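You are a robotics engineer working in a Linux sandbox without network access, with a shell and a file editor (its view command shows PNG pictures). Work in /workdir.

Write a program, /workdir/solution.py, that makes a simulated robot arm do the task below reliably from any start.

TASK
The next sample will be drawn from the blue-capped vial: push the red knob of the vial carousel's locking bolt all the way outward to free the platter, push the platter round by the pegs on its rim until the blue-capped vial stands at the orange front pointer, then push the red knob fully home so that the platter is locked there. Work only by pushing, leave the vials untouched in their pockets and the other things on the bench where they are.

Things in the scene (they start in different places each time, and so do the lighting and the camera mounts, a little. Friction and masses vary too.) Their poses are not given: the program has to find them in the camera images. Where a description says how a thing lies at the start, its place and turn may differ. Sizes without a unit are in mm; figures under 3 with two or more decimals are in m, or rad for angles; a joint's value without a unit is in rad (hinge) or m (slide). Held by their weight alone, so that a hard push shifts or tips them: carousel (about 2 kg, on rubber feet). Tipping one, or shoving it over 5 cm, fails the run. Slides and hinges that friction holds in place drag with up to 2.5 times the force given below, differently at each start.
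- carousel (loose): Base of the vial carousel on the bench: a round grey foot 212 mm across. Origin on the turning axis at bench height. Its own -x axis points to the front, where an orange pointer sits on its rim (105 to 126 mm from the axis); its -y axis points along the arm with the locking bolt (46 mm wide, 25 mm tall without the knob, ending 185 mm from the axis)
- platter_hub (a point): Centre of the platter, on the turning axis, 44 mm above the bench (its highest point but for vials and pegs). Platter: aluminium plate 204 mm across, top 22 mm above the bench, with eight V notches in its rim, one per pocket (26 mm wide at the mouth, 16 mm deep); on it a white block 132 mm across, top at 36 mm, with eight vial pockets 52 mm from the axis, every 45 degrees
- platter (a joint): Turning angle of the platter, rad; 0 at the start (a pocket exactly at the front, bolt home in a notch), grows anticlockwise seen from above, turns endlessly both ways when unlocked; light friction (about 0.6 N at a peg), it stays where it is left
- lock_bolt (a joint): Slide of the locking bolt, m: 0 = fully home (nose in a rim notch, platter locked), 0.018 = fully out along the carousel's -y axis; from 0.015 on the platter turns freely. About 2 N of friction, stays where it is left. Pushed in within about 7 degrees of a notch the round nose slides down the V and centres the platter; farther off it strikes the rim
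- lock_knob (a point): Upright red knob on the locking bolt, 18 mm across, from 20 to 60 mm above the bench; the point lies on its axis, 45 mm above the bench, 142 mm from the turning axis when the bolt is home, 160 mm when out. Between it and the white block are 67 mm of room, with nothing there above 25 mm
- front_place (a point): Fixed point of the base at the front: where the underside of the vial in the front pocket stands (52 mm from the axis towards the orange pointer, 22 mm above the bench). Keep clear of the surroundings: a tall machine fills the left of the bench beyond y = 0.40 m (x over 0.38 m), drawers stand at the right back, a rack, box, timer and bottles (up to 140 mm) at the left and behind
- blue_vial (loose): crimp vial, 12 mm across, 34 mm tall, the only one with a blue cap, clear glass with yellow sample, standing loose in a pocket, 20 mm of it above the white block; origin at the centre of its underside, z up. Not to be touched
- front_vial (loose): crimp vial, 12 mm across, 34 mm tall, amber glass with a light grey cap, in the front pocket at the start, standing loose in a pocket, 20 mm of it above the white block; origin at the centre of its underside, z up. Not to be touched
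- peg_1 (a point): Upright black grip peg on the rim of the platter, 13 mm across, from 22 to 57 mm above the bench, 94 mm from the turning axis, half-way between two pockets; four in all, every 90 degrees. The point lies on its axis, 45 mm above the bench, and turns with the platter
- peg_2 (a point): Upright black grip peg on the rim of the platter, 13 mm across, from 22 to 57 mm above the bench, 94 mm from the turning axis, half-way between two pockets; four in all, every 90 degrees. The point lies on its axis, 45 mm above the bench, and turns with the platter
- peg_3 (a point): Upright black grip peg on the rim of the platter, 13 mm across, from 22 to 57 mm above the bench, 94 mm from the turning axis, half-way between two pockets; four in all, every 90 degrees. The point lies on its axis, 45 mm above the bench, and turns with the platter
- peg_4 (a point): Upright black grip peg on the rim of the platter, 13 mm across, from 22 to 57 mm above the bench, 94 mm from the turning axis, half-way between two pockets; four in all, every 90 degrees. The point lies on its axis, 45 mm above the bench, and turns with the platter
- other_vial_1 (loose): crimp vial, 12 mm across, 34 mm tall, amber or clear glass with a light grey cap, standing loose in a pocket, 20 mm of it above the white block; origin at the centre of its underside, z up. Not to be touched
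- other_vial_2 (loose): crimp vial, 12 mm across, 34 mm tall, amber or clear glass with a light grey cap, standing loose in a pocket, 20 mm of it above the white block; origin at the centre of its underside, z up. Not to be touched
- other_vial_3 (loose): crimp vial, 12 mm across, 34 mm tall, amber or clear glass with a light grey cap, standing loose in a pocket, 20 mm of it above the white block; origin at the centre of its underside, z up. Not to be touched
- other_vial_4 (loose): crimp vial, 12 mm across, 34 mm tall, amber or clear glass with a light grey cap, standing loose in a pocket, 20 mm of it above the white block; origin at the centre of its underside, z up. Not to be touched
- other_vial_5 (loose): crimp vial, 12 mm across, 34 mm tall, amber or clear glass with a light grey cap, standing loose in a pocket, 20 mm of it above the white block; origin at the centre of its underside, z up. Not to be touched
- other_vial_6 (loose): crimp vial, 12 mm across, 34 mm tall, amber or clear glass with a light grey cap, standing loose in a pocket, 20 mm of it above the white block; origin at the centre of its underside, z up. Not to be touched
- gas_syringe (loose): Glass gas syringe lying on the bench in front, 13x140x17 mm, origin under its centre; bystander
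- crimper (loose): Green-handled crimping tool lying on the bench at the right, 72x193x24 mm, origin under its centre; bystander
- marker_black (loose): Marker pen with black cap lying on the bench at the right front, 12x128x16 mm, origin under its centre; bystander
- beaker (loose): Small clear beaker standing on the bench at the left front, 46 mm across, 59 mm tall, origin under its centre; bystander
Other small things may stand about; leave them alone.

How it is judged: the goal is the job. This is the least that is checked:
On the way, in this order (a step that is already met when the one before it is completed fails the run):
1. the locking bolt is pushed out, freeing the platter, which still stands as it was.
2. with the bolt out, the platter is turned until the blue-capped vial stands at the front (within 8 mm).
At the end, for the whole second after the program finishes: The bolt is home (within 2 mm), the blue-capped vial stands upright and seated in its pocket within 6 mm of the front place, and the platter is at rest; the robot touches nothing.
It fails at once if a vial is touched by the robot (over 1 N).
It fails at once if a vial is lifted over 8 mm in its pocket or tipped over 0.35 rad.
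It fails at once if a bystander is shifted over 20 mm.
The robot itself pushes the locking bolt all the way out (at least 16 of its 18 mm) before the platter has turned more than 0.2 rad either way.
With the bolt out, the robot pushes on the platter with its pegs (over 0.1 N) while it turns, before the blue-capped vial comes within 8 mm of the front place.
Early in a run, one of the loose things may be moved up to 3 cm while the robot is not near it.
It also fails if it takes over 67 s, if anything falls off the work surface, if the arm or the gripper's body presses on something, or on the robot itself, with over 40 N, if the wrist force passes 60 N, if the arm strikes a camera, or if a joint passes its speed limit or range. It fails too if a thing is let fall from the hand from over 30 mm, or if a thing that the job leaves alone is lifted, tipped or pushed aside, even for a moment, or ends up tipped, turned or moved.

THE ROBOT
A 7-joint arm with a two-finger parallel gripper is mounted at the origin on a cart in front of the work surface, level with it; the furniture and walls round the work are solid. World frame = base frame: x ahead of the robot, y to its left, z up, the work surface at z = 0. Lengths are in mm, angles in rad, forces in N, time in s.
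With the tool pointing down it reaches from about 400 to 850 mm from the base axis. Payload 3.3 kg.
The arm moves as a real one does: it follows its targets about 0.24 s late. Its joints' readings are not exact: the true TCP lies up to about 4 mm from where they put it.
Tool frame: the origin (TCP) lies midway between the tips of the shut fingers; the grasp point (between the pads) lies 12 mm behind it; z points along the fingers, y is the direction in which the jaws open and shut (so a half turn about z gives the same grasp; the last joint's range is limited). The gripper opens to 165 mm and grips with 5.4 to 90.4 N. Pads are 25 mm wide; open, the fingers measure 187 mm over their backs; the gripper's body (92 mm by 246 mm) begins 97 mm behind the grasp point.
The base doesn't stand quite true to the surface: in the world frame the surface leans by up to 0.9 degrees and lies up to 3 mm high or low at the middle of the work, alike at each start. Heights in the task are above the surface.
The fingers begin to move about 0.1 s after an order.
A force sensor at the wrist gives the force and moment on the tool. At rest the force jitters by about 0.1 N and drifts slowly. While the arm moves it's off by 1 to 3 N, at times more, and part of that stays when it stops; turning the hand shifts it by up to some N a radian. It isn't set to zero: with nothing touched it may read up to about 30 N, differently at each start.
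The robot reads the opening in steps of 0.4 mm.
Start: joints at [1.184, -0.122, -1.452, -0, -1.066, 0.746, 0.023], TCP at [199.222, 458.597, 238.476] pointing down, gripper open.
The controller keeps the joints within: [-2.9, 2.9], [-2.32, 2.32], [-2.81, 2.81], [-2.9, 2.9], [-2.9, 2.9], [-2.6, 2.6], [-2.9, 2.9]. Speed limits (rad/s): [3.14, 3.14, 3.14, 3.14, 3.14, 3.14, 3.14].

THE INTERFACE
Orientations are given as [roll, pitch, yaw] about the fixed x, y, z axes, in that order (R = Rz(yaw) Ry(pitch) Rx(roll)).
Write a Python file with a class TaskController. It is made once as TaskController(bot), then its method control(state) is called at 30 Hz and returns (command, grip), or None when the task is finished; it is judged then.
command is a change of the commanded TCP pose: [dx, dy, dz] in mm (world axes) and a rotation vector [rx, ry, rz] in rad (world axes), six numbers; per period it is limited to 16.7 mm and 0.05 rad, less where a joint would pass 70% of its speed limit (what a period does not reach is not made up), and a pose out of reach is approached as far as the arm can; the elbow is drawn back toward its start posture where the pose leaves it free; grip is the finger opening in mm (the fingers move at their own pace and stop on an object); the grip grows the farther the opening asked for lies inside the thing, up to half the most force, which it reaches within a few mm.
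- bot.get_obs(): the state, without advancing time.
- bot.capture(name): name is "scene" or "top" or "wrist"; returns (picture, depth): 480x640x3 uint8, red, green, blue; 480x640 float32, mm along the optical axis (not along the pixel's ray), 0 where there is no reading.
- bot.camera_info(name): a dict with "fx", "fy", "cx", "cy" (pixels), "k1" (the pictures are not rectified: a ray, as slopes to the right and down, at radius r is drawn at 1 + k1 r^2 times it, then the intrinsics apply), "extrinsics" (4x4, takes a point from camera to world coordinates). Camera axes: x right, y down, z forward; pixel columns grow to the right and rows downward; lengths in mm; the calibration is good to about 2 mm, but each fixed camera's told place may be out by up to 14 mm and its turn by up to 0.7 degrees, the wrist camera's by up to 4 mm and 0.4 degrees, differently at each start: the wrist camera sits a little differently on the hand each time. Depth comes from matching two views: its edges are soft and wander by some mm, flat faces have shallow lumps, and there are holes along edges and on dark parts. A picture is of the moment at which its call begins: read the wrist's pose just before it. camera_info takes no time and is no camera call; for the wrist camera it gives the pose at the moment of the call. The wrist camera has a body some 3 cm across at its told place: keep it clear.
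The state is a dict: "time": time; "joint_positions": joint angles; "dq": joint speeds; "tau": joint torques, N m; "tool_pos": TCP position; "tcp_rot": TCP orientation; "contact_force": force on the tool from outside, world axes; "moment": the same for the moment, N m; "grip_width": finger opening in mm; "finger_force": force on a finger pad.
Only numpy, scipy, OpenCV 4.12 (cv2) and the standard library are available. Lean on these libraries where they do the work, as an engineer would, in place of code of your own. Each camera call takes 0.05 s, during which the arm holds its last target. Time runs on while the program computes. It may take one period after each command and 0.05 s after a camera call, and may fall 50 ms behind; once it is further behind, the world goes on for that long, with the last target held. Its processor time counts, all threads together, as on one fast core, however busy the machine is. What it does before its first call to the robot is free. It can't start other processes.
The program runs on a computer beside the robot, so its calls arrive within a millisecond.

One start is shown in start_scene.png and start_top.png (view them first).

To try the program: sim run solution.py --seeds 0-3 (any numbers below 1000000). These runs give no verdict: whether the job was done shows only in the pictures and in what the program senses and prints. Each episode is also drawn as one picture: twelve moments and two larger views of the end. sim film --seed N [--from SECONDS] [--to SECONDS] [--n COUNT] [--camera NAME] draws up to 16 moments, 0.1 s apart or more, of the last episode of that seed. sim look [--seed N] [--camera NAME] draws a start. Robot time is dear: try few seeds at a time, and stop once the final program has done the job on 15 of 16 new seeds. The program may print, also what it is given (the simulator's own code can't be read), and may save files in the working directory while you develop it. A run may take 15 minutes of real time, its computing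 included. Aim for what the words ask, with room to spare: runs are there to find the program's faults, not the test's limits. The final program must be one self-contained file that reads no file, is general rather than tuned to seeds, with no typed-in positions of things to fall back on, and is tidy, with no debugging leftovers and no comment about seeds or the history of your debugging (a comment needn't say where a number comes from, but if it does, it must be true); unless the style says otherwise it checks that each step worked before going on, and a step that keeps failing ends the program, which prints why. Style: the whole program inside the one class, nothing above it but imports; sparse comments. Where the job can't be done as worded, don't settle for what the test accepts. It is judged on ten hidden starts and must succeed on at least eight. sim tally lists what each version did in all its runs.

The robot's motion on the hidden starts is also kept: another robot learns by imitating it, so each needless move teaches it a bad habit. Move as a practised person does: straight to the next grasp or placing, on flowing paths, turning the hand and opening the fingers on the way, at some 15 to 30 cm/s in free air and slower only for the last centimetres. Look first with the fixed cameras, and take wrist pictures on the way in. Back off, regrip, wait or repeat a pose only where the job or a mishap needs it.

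View /workdir/start_scene.png

View /workdir/start_top.png

```bash
cd /workdir; ls -la; sim --help; which python python3; python3 -c "import numpy, scipy, cv2; print(numpy.__version__, scipy.__version__, cv2.__version__)"; nproc
```

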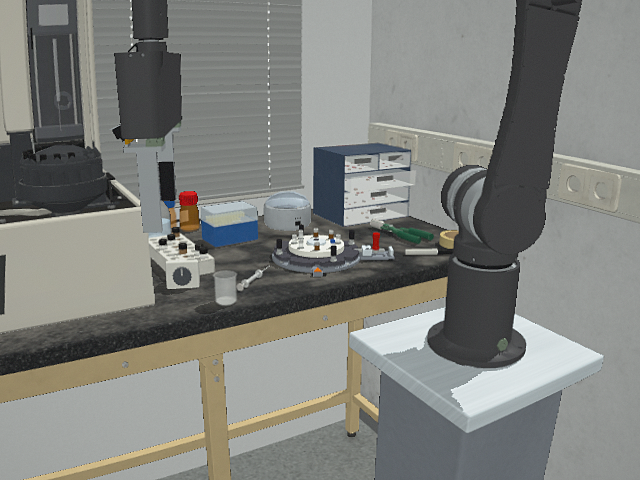

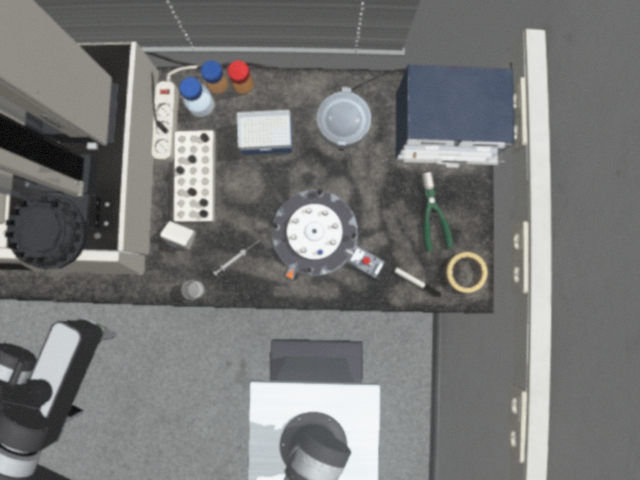

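```text
total 900
drwxr-xr-x  3 agent agent   4096 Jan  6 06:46 .
drwxr-xr-x 23 root  root    4096 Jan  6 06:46 ..
drwxr-xr-x  2 agent agent   4096 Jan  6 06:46 pics
-rw-r--r--  1 agent agent 455890 Jan  1  1970 start_scene.png
-rw-r--r--  1 agent agent 447792 Jan  1  1970 start_top.png
usage: sim [-h] {run,look,film,tally} ...

positional arguments:
  {run,look,film,tally}

options:
  -h, --help            show this help message and exit
/bin/python
/bin/python3
2.3.5 1.16.1 4.12.0
4
```

```bash
cd /workdir; for c in run look film tally; do sim $c --help; done; ls pics; python3 -c "import matplotlib; print('mpl')"; python3 -c "import mujoco"
```

```text
usage: sim run [-h] [--seeds SEEDS] [--film] program

positional arguments:
  program

options:
  -h, --help     show this help message and exit
  --seeds SEEDS
  --film
usage: sim look [-h] [--seed SEED] [--camera CAMERA]

options:
  -h, --help       show this help message and exit
  --seed SEED
  --camera CAMERA
usage: sim film [-h] [--seed SEED] [--from START] [--to STOP] [--n N]
                [--camera CAMERA]

options:
  -h, --help       show this help message and exit
  --seed SEED
  --from START
  --to STOP
  --n N
  --camera CAMERA
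usage: sim tally [-h] [program]

positional arguments:
  program

options:
  -h, --help  show this help message and exit
Traceback (most recent call last):
  File "<string>", line 1, in <module>
    import matplotlib; print('mpl')
    ^^^^^^^^^^^^^^^^^
ModuleNotFoundError: No module named 'matplotlib'
```

```bash
cd /workdir; mkdir -p dev; cat > dev/probe.py <<'E'
import numpy as np, pickle, time, os, glob
class TaskController:
    def __init__(s, bot):
        s.bot=bot
    def control(s, st):
        d={'st':st}
        for n in ('top','scene','wrist'):
            d[n]=(s.bot.camera_info(n),)+tuple(s.bot.capture(n))
        d['top2']=(s.bot.camera_info('top'),)+tuple(s.bot.capture('top'))
        k=len(glob.glob('/workdir/dev/p_*.pkl'))
        pickle.dump(d,open('/workdir/dev/p_%d.pkl'%k,'wb'))
        np.set_printoptions(precision=3,suppress=True)
        print(st)
        for n in ('top','scene','wrist'): print(n,d[n][0])
        return None
E
sim run dev/probe.py --seeds 0-3; ls dev pics
```

```text
seed 0: ran (1.5 s)
  peaks (forces smoothed over 0.04 s; joint_speed as a share of its limit): {'wrist_N': 0.14, 'joint_speed': 0.0}
  printed:
    {'time': 0.0, 'joint_positions': array([ 1.184, -0.12 , -1.454,  0.002, -1.067,  0.744,  0.023]), 'dq': array([-0.002, -0.001, -0.003, -0.   ,  0.002,  0.005,  0.   ]), 'tau': array([  1.751, -22.671,  26.571,  -1.153,   2.468,   0.116,   0.007]), 'tool_pos': array([198.223, 458.265, 235.868]), 'tcp_rot': array([ 3.14 , -0.004, -1.98 ]), 'contact_force': array([  3.872,   7.521, -12.603]), 'moment': array([ 0.331, -0.042,  0.074]), 'finger_force': 0.0, 'grip_width': 165.066}
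    top {'fx': 564.7555312158385, 'fy': 564.7555312158385, 'cx': 316.84388786619263, 'cy': 240.03313860128438, 'k1': -0.1324618470926687, 'extrinsics': array([[  -0.003,   -0.997,    0.076,  427.833],
           [  -1.   ,    0.003,    0.004,   20.321],
           [  -0.005,   -0.076,   -0.997, 1375.934],
           [   0.   ,    0.   ,    0.   ,    1.   ]])}
    scene {'fx': 578.5465073090937, 'fy': 578.5465073090937, 'cx': 315.52773855742004, 'cy': 236.1626205399923, 'k1': -0.1762386333751305, 'extrinsics': array([[  -0.528,   -0.231,    0.817, -609.427],
           [  -0.848,    0.184,   -0.497,  651.67 ],
           [  -0.036,   -0.955,   -0.293,  446.261],
           [   0.   ,    0.   ,    0.   ,    1.   ]])}
    wrist {'fx': 493.45668025730254, 'fy': 493.45668025730254, 'cx': 319.1230646846718, 'cy': 237.3702983082381, 'k1': -0.013143118201904296, 'extrinsics': array([[  0.917,  -0.388,  -0.087, 213.476],
           [ -0.398,  -0.897,  -0.195, 527.087],
           [ -0.002,   0.213,  -0.977, 445.081],
           [  0.   ,   0.   ,   0.   ,   1.   ]])}
seed 1: ran (1.5 s)
  peaks (forces smoothed over 0.04 s; joint_speed as a share of its limit): {'wrist_N': 0.14, 'joint_speed': 0.0}
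  printed:
    {'time': 0.0, 'joint_positions': array([ 1.184, -0.12 , -1.454,  0.002, -1.067,  0.744,  0.023]), 'dq': array([-0.002,  0.001,  0.003,  0.003,  0.002,  0.003,  0.001]), 'tau': array([  1.752, -22.663,  26.575,  -1.145,   2.474,   0.118,   0.007]), 'tool_pos': array([198.22 , 458.257, 235.861]), 'tcp_rot': array([ 3.14 , -0.004, -1.98 ]), 'contact_force': array([ 1.142, -7.113, -3.248]), 'moment': array([ 0.012, -0.054,  0.094]), 'finger_force': 0.0, 'grip_width': 165.066}
    top {'fx': 564.7555312158385, 'fy': 564.7555312158385, 'cx': 316.84388786619263, 'cy': 240.03313860128438, 'k1': -0.1324618470926687, 'extrinsics': array([[  -0.019,   -0.998,    0.052,  417.74 ],
           [  -1.   ,    0.019,    0.004,   12.711],
           [  -0.005,   -0.052,   -0.999, 1365.033],
           [   0.   ,    0.   ,    0.   ,    1.   ]])}
    scene {'fx': 578.5465073090937, 'fy': 578.5465073090937, 'cx': 315.52773855742004, 'cy': 236.1626205399923, 'k1': -0.1762386333751305, 'extrinsics': array([[  -0.502,   -0.243,    0.83 , -589.784],
           [  -0.865,    0.158,   -0.476,  672.419],
           [  -0.015,   -0.957,   -0.29 ,  441.428],
           [   0.   ,    0.   ,    0.   ,    1.   ]])}
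    wrist {'fx': 493.45668025730254, 'fy': 493.45668025730254, 'cx': 319.1230646846718, 'cy': 237.3702983082381, 'k1': -0.013143118201904296, 'extrinsics': array([[  0.917,  -0.388,  -0.087, 213.476],
           [ -0.398,  -0.897,  -0.195, 527.086],
           [ -0.002,   0.213,  -0.977, 445.081],
           [  0.   ,   0.   ,   0.   ,   1.   ]])}
seed 2: ran (1.5 s)
  peaks (forces smoothed over 0.04 s; joint_speed as a share of its limit): {'wrist_N': 0.14, 'joint_speed': 0.0}
  printed:
    {'time': 0.0, 'joint_positions': array([ 1.184, -0.12 , -1.454,  0.002, -1.067,  0.744,  0.023]), 'dq': array([ 0.003,  0.002,  0.001, -0.003,  0.002,  0.001,  0.   ]), 'tau': array([  1.751, -22.67 ,  26.564,  -1.153,   2.47 ,   0.116,  -0.001]), 'tool_pos': array([198.212, 458.256, 235.862]), 'tcp_rot': array([ 3.14 , -0.004, -1.98 ]), 'contact_force': array([ -0.289,  -2.757, -10.8  ]), 'moment': array([-0.056, -0.14 ,  0.035]), 'finger_force': 0.0, 'grip_width': 165.066}
    top {'fx': 564.7555312158385, 'fy': 564.7555312158385, 'cx': 316.84388786619263, 'cy': 240.03313860128438, 'k1': -0.1324618470926687, 'extrinsics': array([[  -0.031,   -0.997,    0.077,  410.94 ],
           [  -0.999,    0.032,    0.01 ,    1.15 ],
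           [  -0.013,   -0.077,   -0.997, 1402.761],
           [   0.   ,    0.   ,    0.   ,    1.   ]])}
    scene {'fx': 578.5465073090937, 'fy': 578.5465073090937, 'cx': 315.52773855742004, 'cy': 236.1626205399923, 'k1': -0.1762386333751305, 'extrinsics': array([[  -0.51 ,   -0.25 ,    0.823, -616.657],
           [  -0.86 ,    0.159,   -0.484,  657.812],
           [  -0.01 ,   -0.955,   -0.297,  446.939],
           [   0.   ,    0.   ,    0.   ,    1.   ]])}
    wrist {'fx': 493.45668025730254, 'fy': 493.45668025730254, 'cx': 319.1230646846718, 'cy': 237.3702983082381, 'k1': -0.013143118201904296, 'extrinsics': array([[  0.917,  -0.388,  -0.087, 213.476],
           [ -0.398,  -0.897,  -0.195, 527.087],
           [ -0.002,   0.213,  -0.977, 445.081],
           [  0.   ,   0.   ,   0.   ,   1.   ]])}
seed 3: ran (1.5 s)
  peaks (forces smoothed over 0.04 s; joint_speed as a share of its limit): {'wrist_N': 0.14, 'joint_speed': 0.0}
  printed:
    {'time': 0.0, 'joint_positions': array([ 1.184, -0.12 , -1.454,  0.002, -1.067,  0.744,  0.023]), 'dq': array([ 0.001,  0.003, -0.001, -0.002,  0.   , -0.001, -0.   ]), 'tau': array([  1.758, -22.667,  26.568,  -1.16 ,   2.47 ,   0.12 ,   0.008]), 'tool_pos': array([198.218, 458.263, 235.861]), 'tcp_rot': array([ 3.14 , -0.004, -1.98 ]), 'contact_force': array([ 3.533, -0.045,  0.27 ]), 'moment': array([-0.006, -0.049,  0.016]), 'finger_force': 0.0, 'grip_width': 165.066}
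    top {'fx': 564.7555312158385, 'fy': 564.7555312158385, 'cx': 316.84388786619263, 'cy': 240.03313860128438, 'k1': -0.1324618470926687, 'extrinsics': array([[  -0.012,   -0.998,    0.059,  425.274],
           [  -1.   ,    0.012,    0.004,    1.259],
           [  -0.004,   -0.059,   -0.998, 1396.023],
           [   0.   ,    0.   ,    0.   ,    1.   ]])}
    scene {'fx': 578.5465073090937, 'fy': 578.5465073090937, 'cx': 315.52773855742004, 'cy': 236.1626205399923, 'k1': -0.1762386333751305, 'extrinsics': array([[  -0.494,   -0.255,    0.831, -604.512],
           [  -0.869,    0.124,   -0.479,  671.267],
           [   0.019,   -0.959,   -0.283,  451.885],
           [   0.   ,    0.   ,    0.   ,    1.   ]])}
    wrist {'fx': 493.45668025730254, 'fy': 493.45668025730254, 'cx': 319.1230646846718, 'cy': 237.3702983082381, 'k1': -0.013143118201904296, 'extrinsics': array([[  0.917,  -0.388,  -0.087, 213.475],
           [ -0.398,  -0.897,  -0.195, 527.087],
           [ -0.002,   0.213,  -0.977, 445.081],
           [  0.   ,   0.   ,   0.   ,   1.   ]])}
4 run
dev:
p_0.pkl
p_1.pkl
p_2.pkl
p_3.pkl
probe.py

pics:
```

```bash
cd /workdir; cat > dev/v.py <<'E'
import pickle,cv2,numpy as np
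rows=[]
for k in range(4):
    d=pickle.load(open(f'dev/p_{k}.pkl','rb'))
    _,im,dp=d['top']
    a=cv2.resize(im[150:320,230:420],None,fx=2.5,fy=2.5,interpolation=cv2.INTER_CUBIC)[...,::-1]
    c=dp[150:320,230:420]; m=np.median(c)
    b=cv2.applyColorMap(np.clip((m+20-c)*3,0,255).astype(np.uint8),cv2.COLORMAP_JET); b[c==0]=0
    b=cv2.resize(b,None,fx=2.5,fy=2.5,interpolation=cv2.INTER_NEAREST)
    s=cv2.resize(d['scene'][1][180:350,230:420],None,fx=2.5,fy=2.5,interpolation=cv2.INTER_CUBIC)[...,::-1]
    rows.append(np.vstack([a,b,s]))
cv2.imwrite('dev/a.png',np.hstack(rows))
cv2.imwrite('dev/b.png',np.vstack([np.hstack([d['wrist'][1],d['scene'][1]]),np.hstack([pickle.load(open(f'dev/p_{k}.pkl','rb'))['top'][1] for k in (1,2)])])[...,::-1])
E
python3 dev/v.py
```

View /workdir/dev/a.png

View /workdir/dev/b.png

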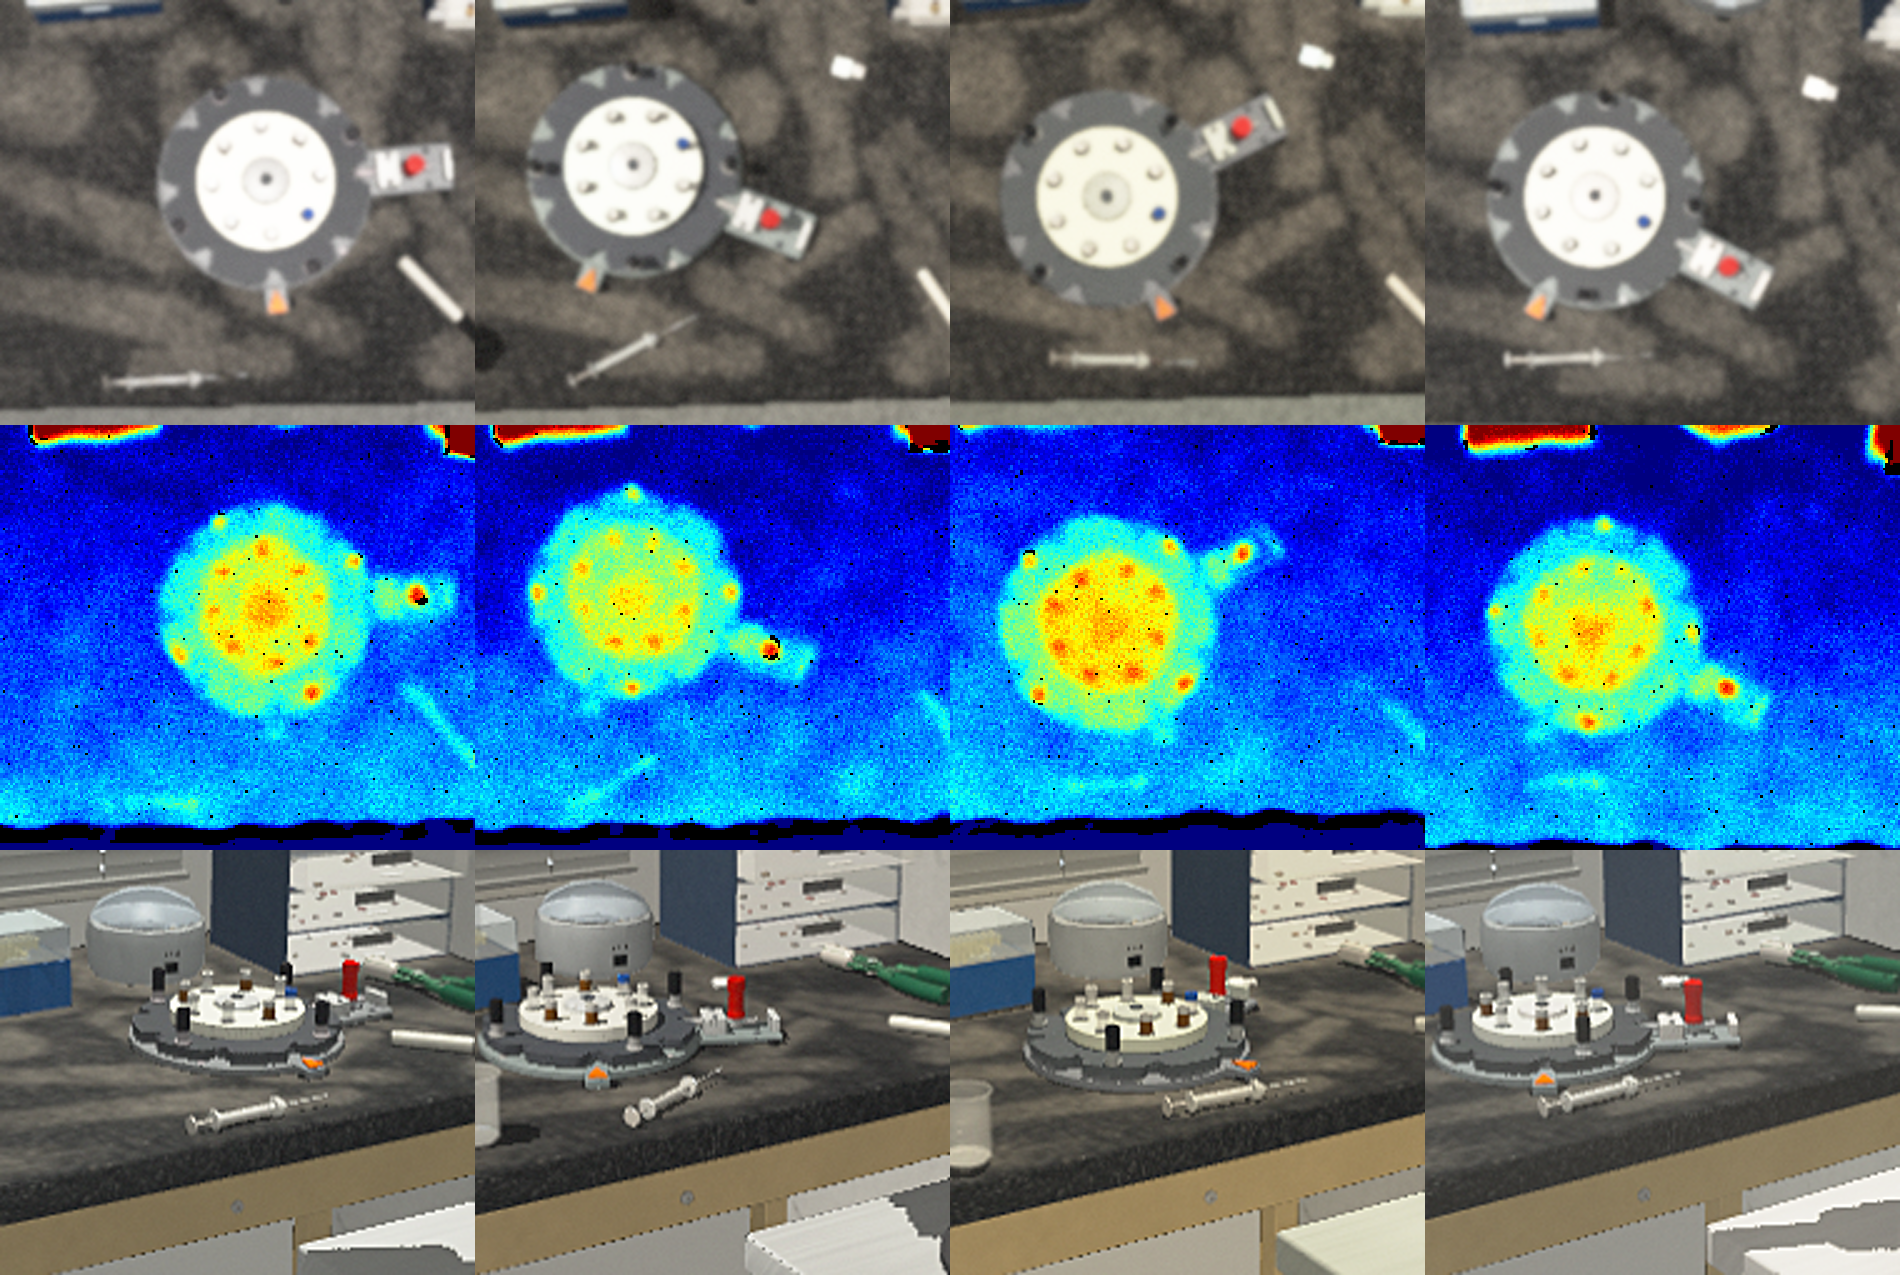

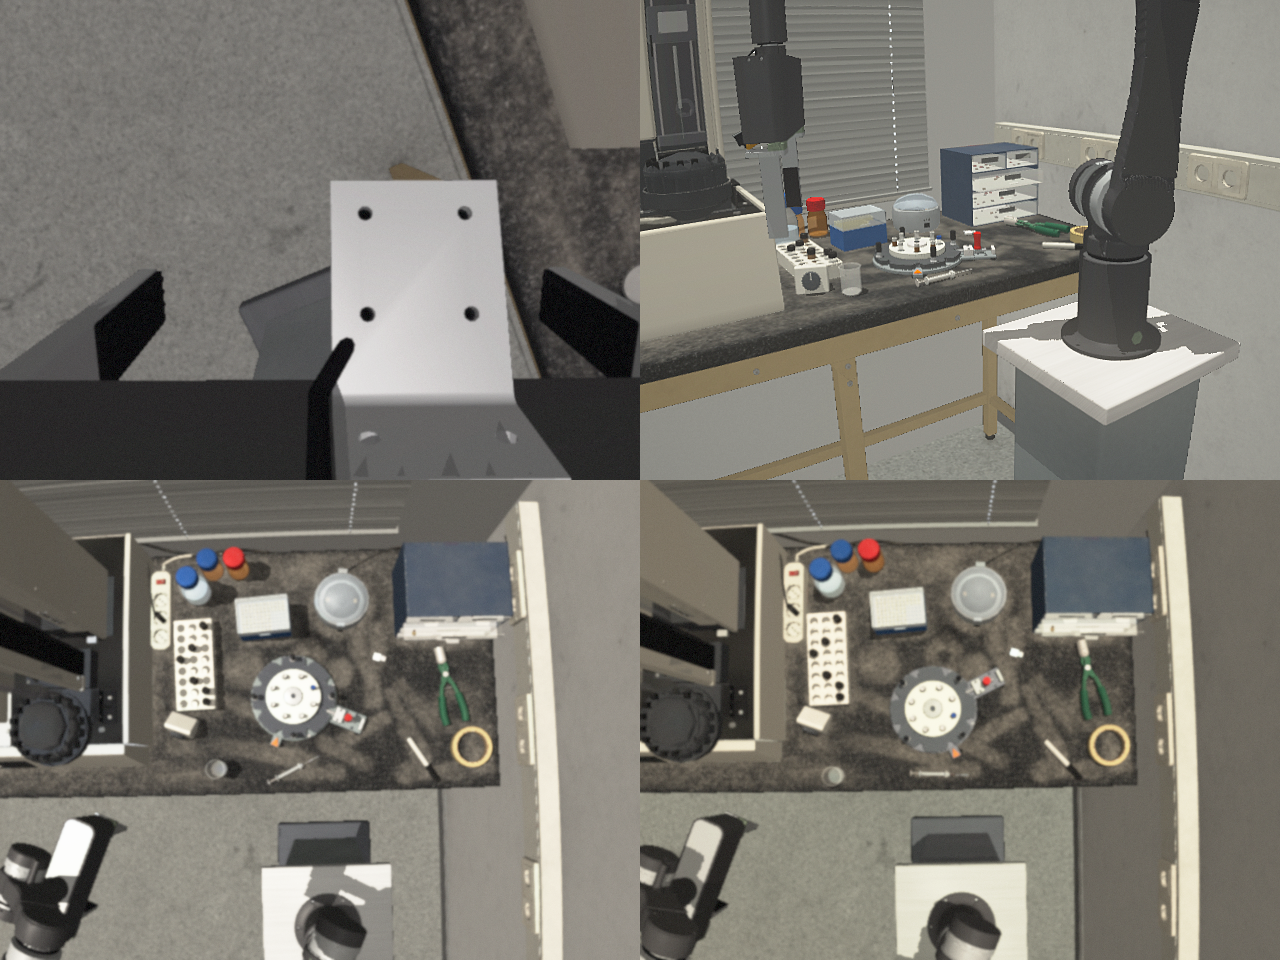

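```bash
cd /workdir; cat > dev/u.py <<'E'
import pickle,cv2,numpy as np
np.set_printoptions(precision=2,suppress=True,linewidth=160)
def cloud(info,dp):
    v,u=np.mgrid[:480,:640]
    K=np.array([[info['fx'],0,info['cx']],[0,info['fy'],info['cy']],[0,0,1]])
    r=cv2.undistortPoints(np.stack([u,v],-1).reshape(-1,1,2).astype(float),K,np.array([info['k1'],0,0,0])).reshape(480,640,2)
    P=np.dstack([r,np.ones((480,640))])*dp[...,None]
    E=np.array(info['extrinsics'])
    return P@E[:3,:3].T+E[:3,3]
E
cat > dev/v.py <<'E'
from u import *
from scipy.spatial.transform import Rotation as R
for k in (0,2):
    d=pickle.load(open(f'dev/p_{k}.pkl','rb'))
    i,im,dp=d['top']; P=cloud(i,dp)[dp>0]
    print('      ',' '.join('%4d'%y for y in range(480,-521,-40)))
    for x in range(920,319,-40):
        row=[]
        for y in range(480,-521,-40):
            m=(abs(P[:,0]-x)<20)&(abs(P[:,1]-y)<20)
            row.append('%4d'%np.percentile(P[m,2],95) if m.sum()>3 else '   .')
        print('%5d '%x,' '.join(row))
for k in range(4):
    d=pickle.load(open(f'dev/p_{k}.pkl','rb'))
    i,im,dp=d['wrist']; P=cloud(i,dp)
    st=d['st']; Rt=R.from_euler('xyz',st['tcp_rot']).as_matrix()
    Q=(P-st['tool_pos'])@Rt
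    for u,v in [(400,200),(400,300),(400,380),(200,420),(130,320),(70,350),(570,320),(140,290)]:
        print(k,(u,v),dp[v,u],Q[v,u])
E=i['extrinsics']; print((E[:3,3]-st['tool_pos'])@Rt, Rt.T@E[:3,:3])
cv2.imwrite('dev/a.png',np.vstack([np.hstack([pickle.load(open(f'dev/p_{k}.pkl','rb'))['wrist'][1] for k in ks]) for ks in ((0,1),(2,3))])[...,::-1])
E
python3 dev/v.py; for s in 4 5 6 7 8 9 10 11; do sim look --seed $s --camera top; done; ls pics
```

View /workdir/dev/a.png

```text
        480  440  400  360  320  280  240  200  160  120   80   40    0  -40  -80 -120 -160 -200 -240 -280 -320 -360 -400 -440 -480 -520
  920   201  200  202   24   38  113  119  121  104   19   18   19   18   18   17   23   21   30    .    .    .    .    .  276  443    .
  880   225  202  202   57  130  120  120  123  119   17   19   19   20   36   76   23   21  218  220  220  219  222  222  277  529    .
  840   614  634  204   56  152  156   65   17   21   26   36   17   86  107  108   90   21  220  221  221  223  223  223  277  601    .
  800     .  662  204   54   97  142   22   64  102  106  105   21  102  113  115  105   23  220  222  222  222  224  223  276  615    .
  760     .  658  204   78   46   67   49   77  106  106  104   23   92  112  115  103   20  220  222  223  222  223  223  275  603    .
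  720     .  647  204   56   48   51   42   60  105  104  104   21   19   87   92   20   18  219  220  223  223  223  225  276  597    .
  680   605  638  204   55   64   58   42   20   20   18   19   19   19   20   19   18   18  131  139  136  142  141  144  275  589    .
  640   562  204  205   38   53   45   46   20   19   19   19   20   51   45   42   24   20   20   22   34   36   20   17  276  579    .
  600   573  203  200   30   58   67   53   20   19   19   19   40   57   63   58   53   22   23   21   19   32   24   20  276  576    .
  560   570  255  206   22   46   69   59   20   19   21   24   44   59   62   58   43   54   64   27   26   33   35   21  278  565    .
  520   310  253  206   68   65   45   21   19   22   20   21   52   59   61   57   42   30   26   20   21   35   36   21  277  568    .
  480   311  207  204   65   72   37   21   18   20   20   18   41   46   56   57   35   20   26   22   19   32   36   37  276  561    .
  440   305  205  176   18   19   20   19   17   20   18   18   19   35   37   39   21   20   27   20   20   42   30   39  276  560    .
  400   151  121   58   22   52   45   17   18   18   19   21   20   19   20   20   21   21   20   29   21   36   38   40  277  554    .
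  360    21   17   20   18   49   31   22   22   19   21   24   28   21   18   18   18   21   19   21   22   21   21   22  275  554    .
  320   165  472  473  455   15   18   13   13   -3   10    5   18   18   12    8    6   14    7    1    4    0    8   16  277  551    .
        480  440  400  360  320  280  240  200  160  120   80   40    0  -40  -80 -120 -160 -200 -240 -280 -320 -360 -400 -440 -480 -520
  920   198  195   15   14   63  106   83   71    6    5    6    3    4    5    3    8    4   20  112  113  112    .  240  259  383    .
  880   197  196   50   44  105  113  108  110    6    8    5    4    4   49   11    4  135  201  196  196  198  195  243  266  454    .
  840   560  198   51  126  153  119   10   42    8   11    8   10   84   90   80    2  193  203  204  205  202  202  244  257  538    .
  800   617  199   51   76  146   95   26   80   87   90   20   66   96   99   97   34  198  203  205  204  203  202  247  257  594    .
  760   613  196   70   36   46   41   13   92   94   93   85   58   94   99   93    8  201  206  204  203  201  201  249  256  591    .
  720   606  197   45   36   49   53   11   90   92   90   85    6   78   85   74    2  199  203  203  202  202  201  246  255  580    .
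  680   598  198   46   41   56   36    7    7    7    7    7    5    4    5    4    2  106  162  185  177  166  160  241  255  570    .
  640   199  198   20   57   40   38    9   10    9    7    8    5    6    4    5    5    3    2    3   21   10    0  250  255  557    .
  600   198  198   11   36   56   37   10    9   18   24   31   27   39   33   17    0    2    2    3   14   12   -1  232  255  556    .
  560   251  198    9   33   47   59    9    8   39   46   48   48   30   42   11    2    3    2    0   14   15   11  240  257  554    .
  520   250  198   52   54   39   36    7   13   33   48   46   45   37   18    5    3    2    3    2   15   11   13  243  256  548    .
  480   250  197   58   62   55    9   10    9   27   46   45   46   31    9    4    1    1    1    2   15   13   18  245  255  543    .
  440   201  195   10    9    7   10   10    9   37   32   39   33   40    5    4    2    4    7    1    5   19   19  247  255  542    .
  400   190  159   10   11   14    8    9    8    7    6   20   17    9    7    6    3    3    7   10    6   18   17  244  256  539    .
  360    12   12   12   14   42   30   12    9    8   10    9   10    6    8    5    2    3    5   14   10    7   15  247  256  535    .
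  320    13  467  456   10   17    8    8    7    5    5    4    5    0    2    2    0    1    0    2    2    0   -1  249  255  534    .
0 (400, 200) 78.089485 [ -57.83    1.   -131.86]
0 (400, 300) 75.16811 [ -43.32    1.46 -137.96]
0 (400, 380) 71.73523 [ -33.07    2.01 -143.67]
0 (200, 420) 70.1976 [ -28.22   30.77 -146.3 ]
0 (130, 320) 178.4759 [ -1.67  82.4  -41.28]
0 (70, 350) 140.45776 [ -7.46  85.02 -78.92]
0 (570, 320) 189.5975 [  2.48 -82.91 -30.7 ]
0 (140, 290) 0.0 [ -68.42   13.75 -209.46]
1 (400, 200) 81.763626 [ -57.34    0.39 -128.2 ]
1 (400, 300) 77.5843 [ -42.52    1.06 -135.66]
1 (400, 380) 76.568146 [ -30.7     1.21 -139.23]
1 (200, 420) 76.220535 [ -24.78   32.23 -140.88]
1 (130, 320) 179.22314 [ -1.4   82.69 -40.57]
1 (70, 350) 140.18376 [ -7.59  84.88 -79.18]
1 (570, 320) 191.81761 [  3.3  -84.05 -28.6 ]
1 (140, 290) 190.3452 [ -8.59  83.08 -27.66]
2 (400, 200) 78.333305 [ -57.8     0.96 -131.61]
2 (400, 300) 76.65095 [ -42.83    1.22 -136.55]
2 (400, 380) 73.02997 [ -32.44    1.8  -142.48]
2 (200, 420) 73.89995 [ -26.1    31.67 -142.97]
2 (130, 320) 188.17105 [  1.95  86.13 -32.15]
2 (70, 350) 145.94264 [ -5.08  87.8  -73.83]
2 (570, 320) 184.67076 [  0.63 -80.4  -35.34]
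2 (140, 290) 196.58699 [ -6.63  85.35 -21.7 ]
3 (400, 200) 79.176865 [ -57.68    0.82 -130.77]
3 (400, 300) 76.12684 [ -43.      1.31 -137.04]
3 (400, 380) 73.761185 [ -32.07    1.68 -141.8 ]
3 (200, 420) 74.95292 [ -25.5    31.93 -142.01]
3 (130, 320) 177.91418 [ -1.88  82.19 -41.8 ]
3 (70, 350) 138.31311 [ -8.39  83.93 -80.91]
3 (570, 320) 191.15517 [  3.06 -83.7  -29.22]
3 (140, 290) 188.784 [ -9.07  82.51 -29.14]
[ -68.42   13.76 -209.45] [[-0.    0.98  0.21]
 [-1.   -0.    0.  ]
 [ 0.   -0.21  0.98]]
picture: /workdir/pics/look_1.png
picture: /workdir/pics/look_2.png
picture: /workdir/pics/look_3.png
picture: /workdir/pics/look_4.png
picture: /workdir/pics/look_5.png
picture: /workdir/pics/look_6.png
picture: /workdir/pics/look_7.png
picture: /workdir/pics/look_8.png
look_1.png
look_2.png
look_3.png
look_4.png
look_5.png
look_6.png
look_7.png
look_8.png
```

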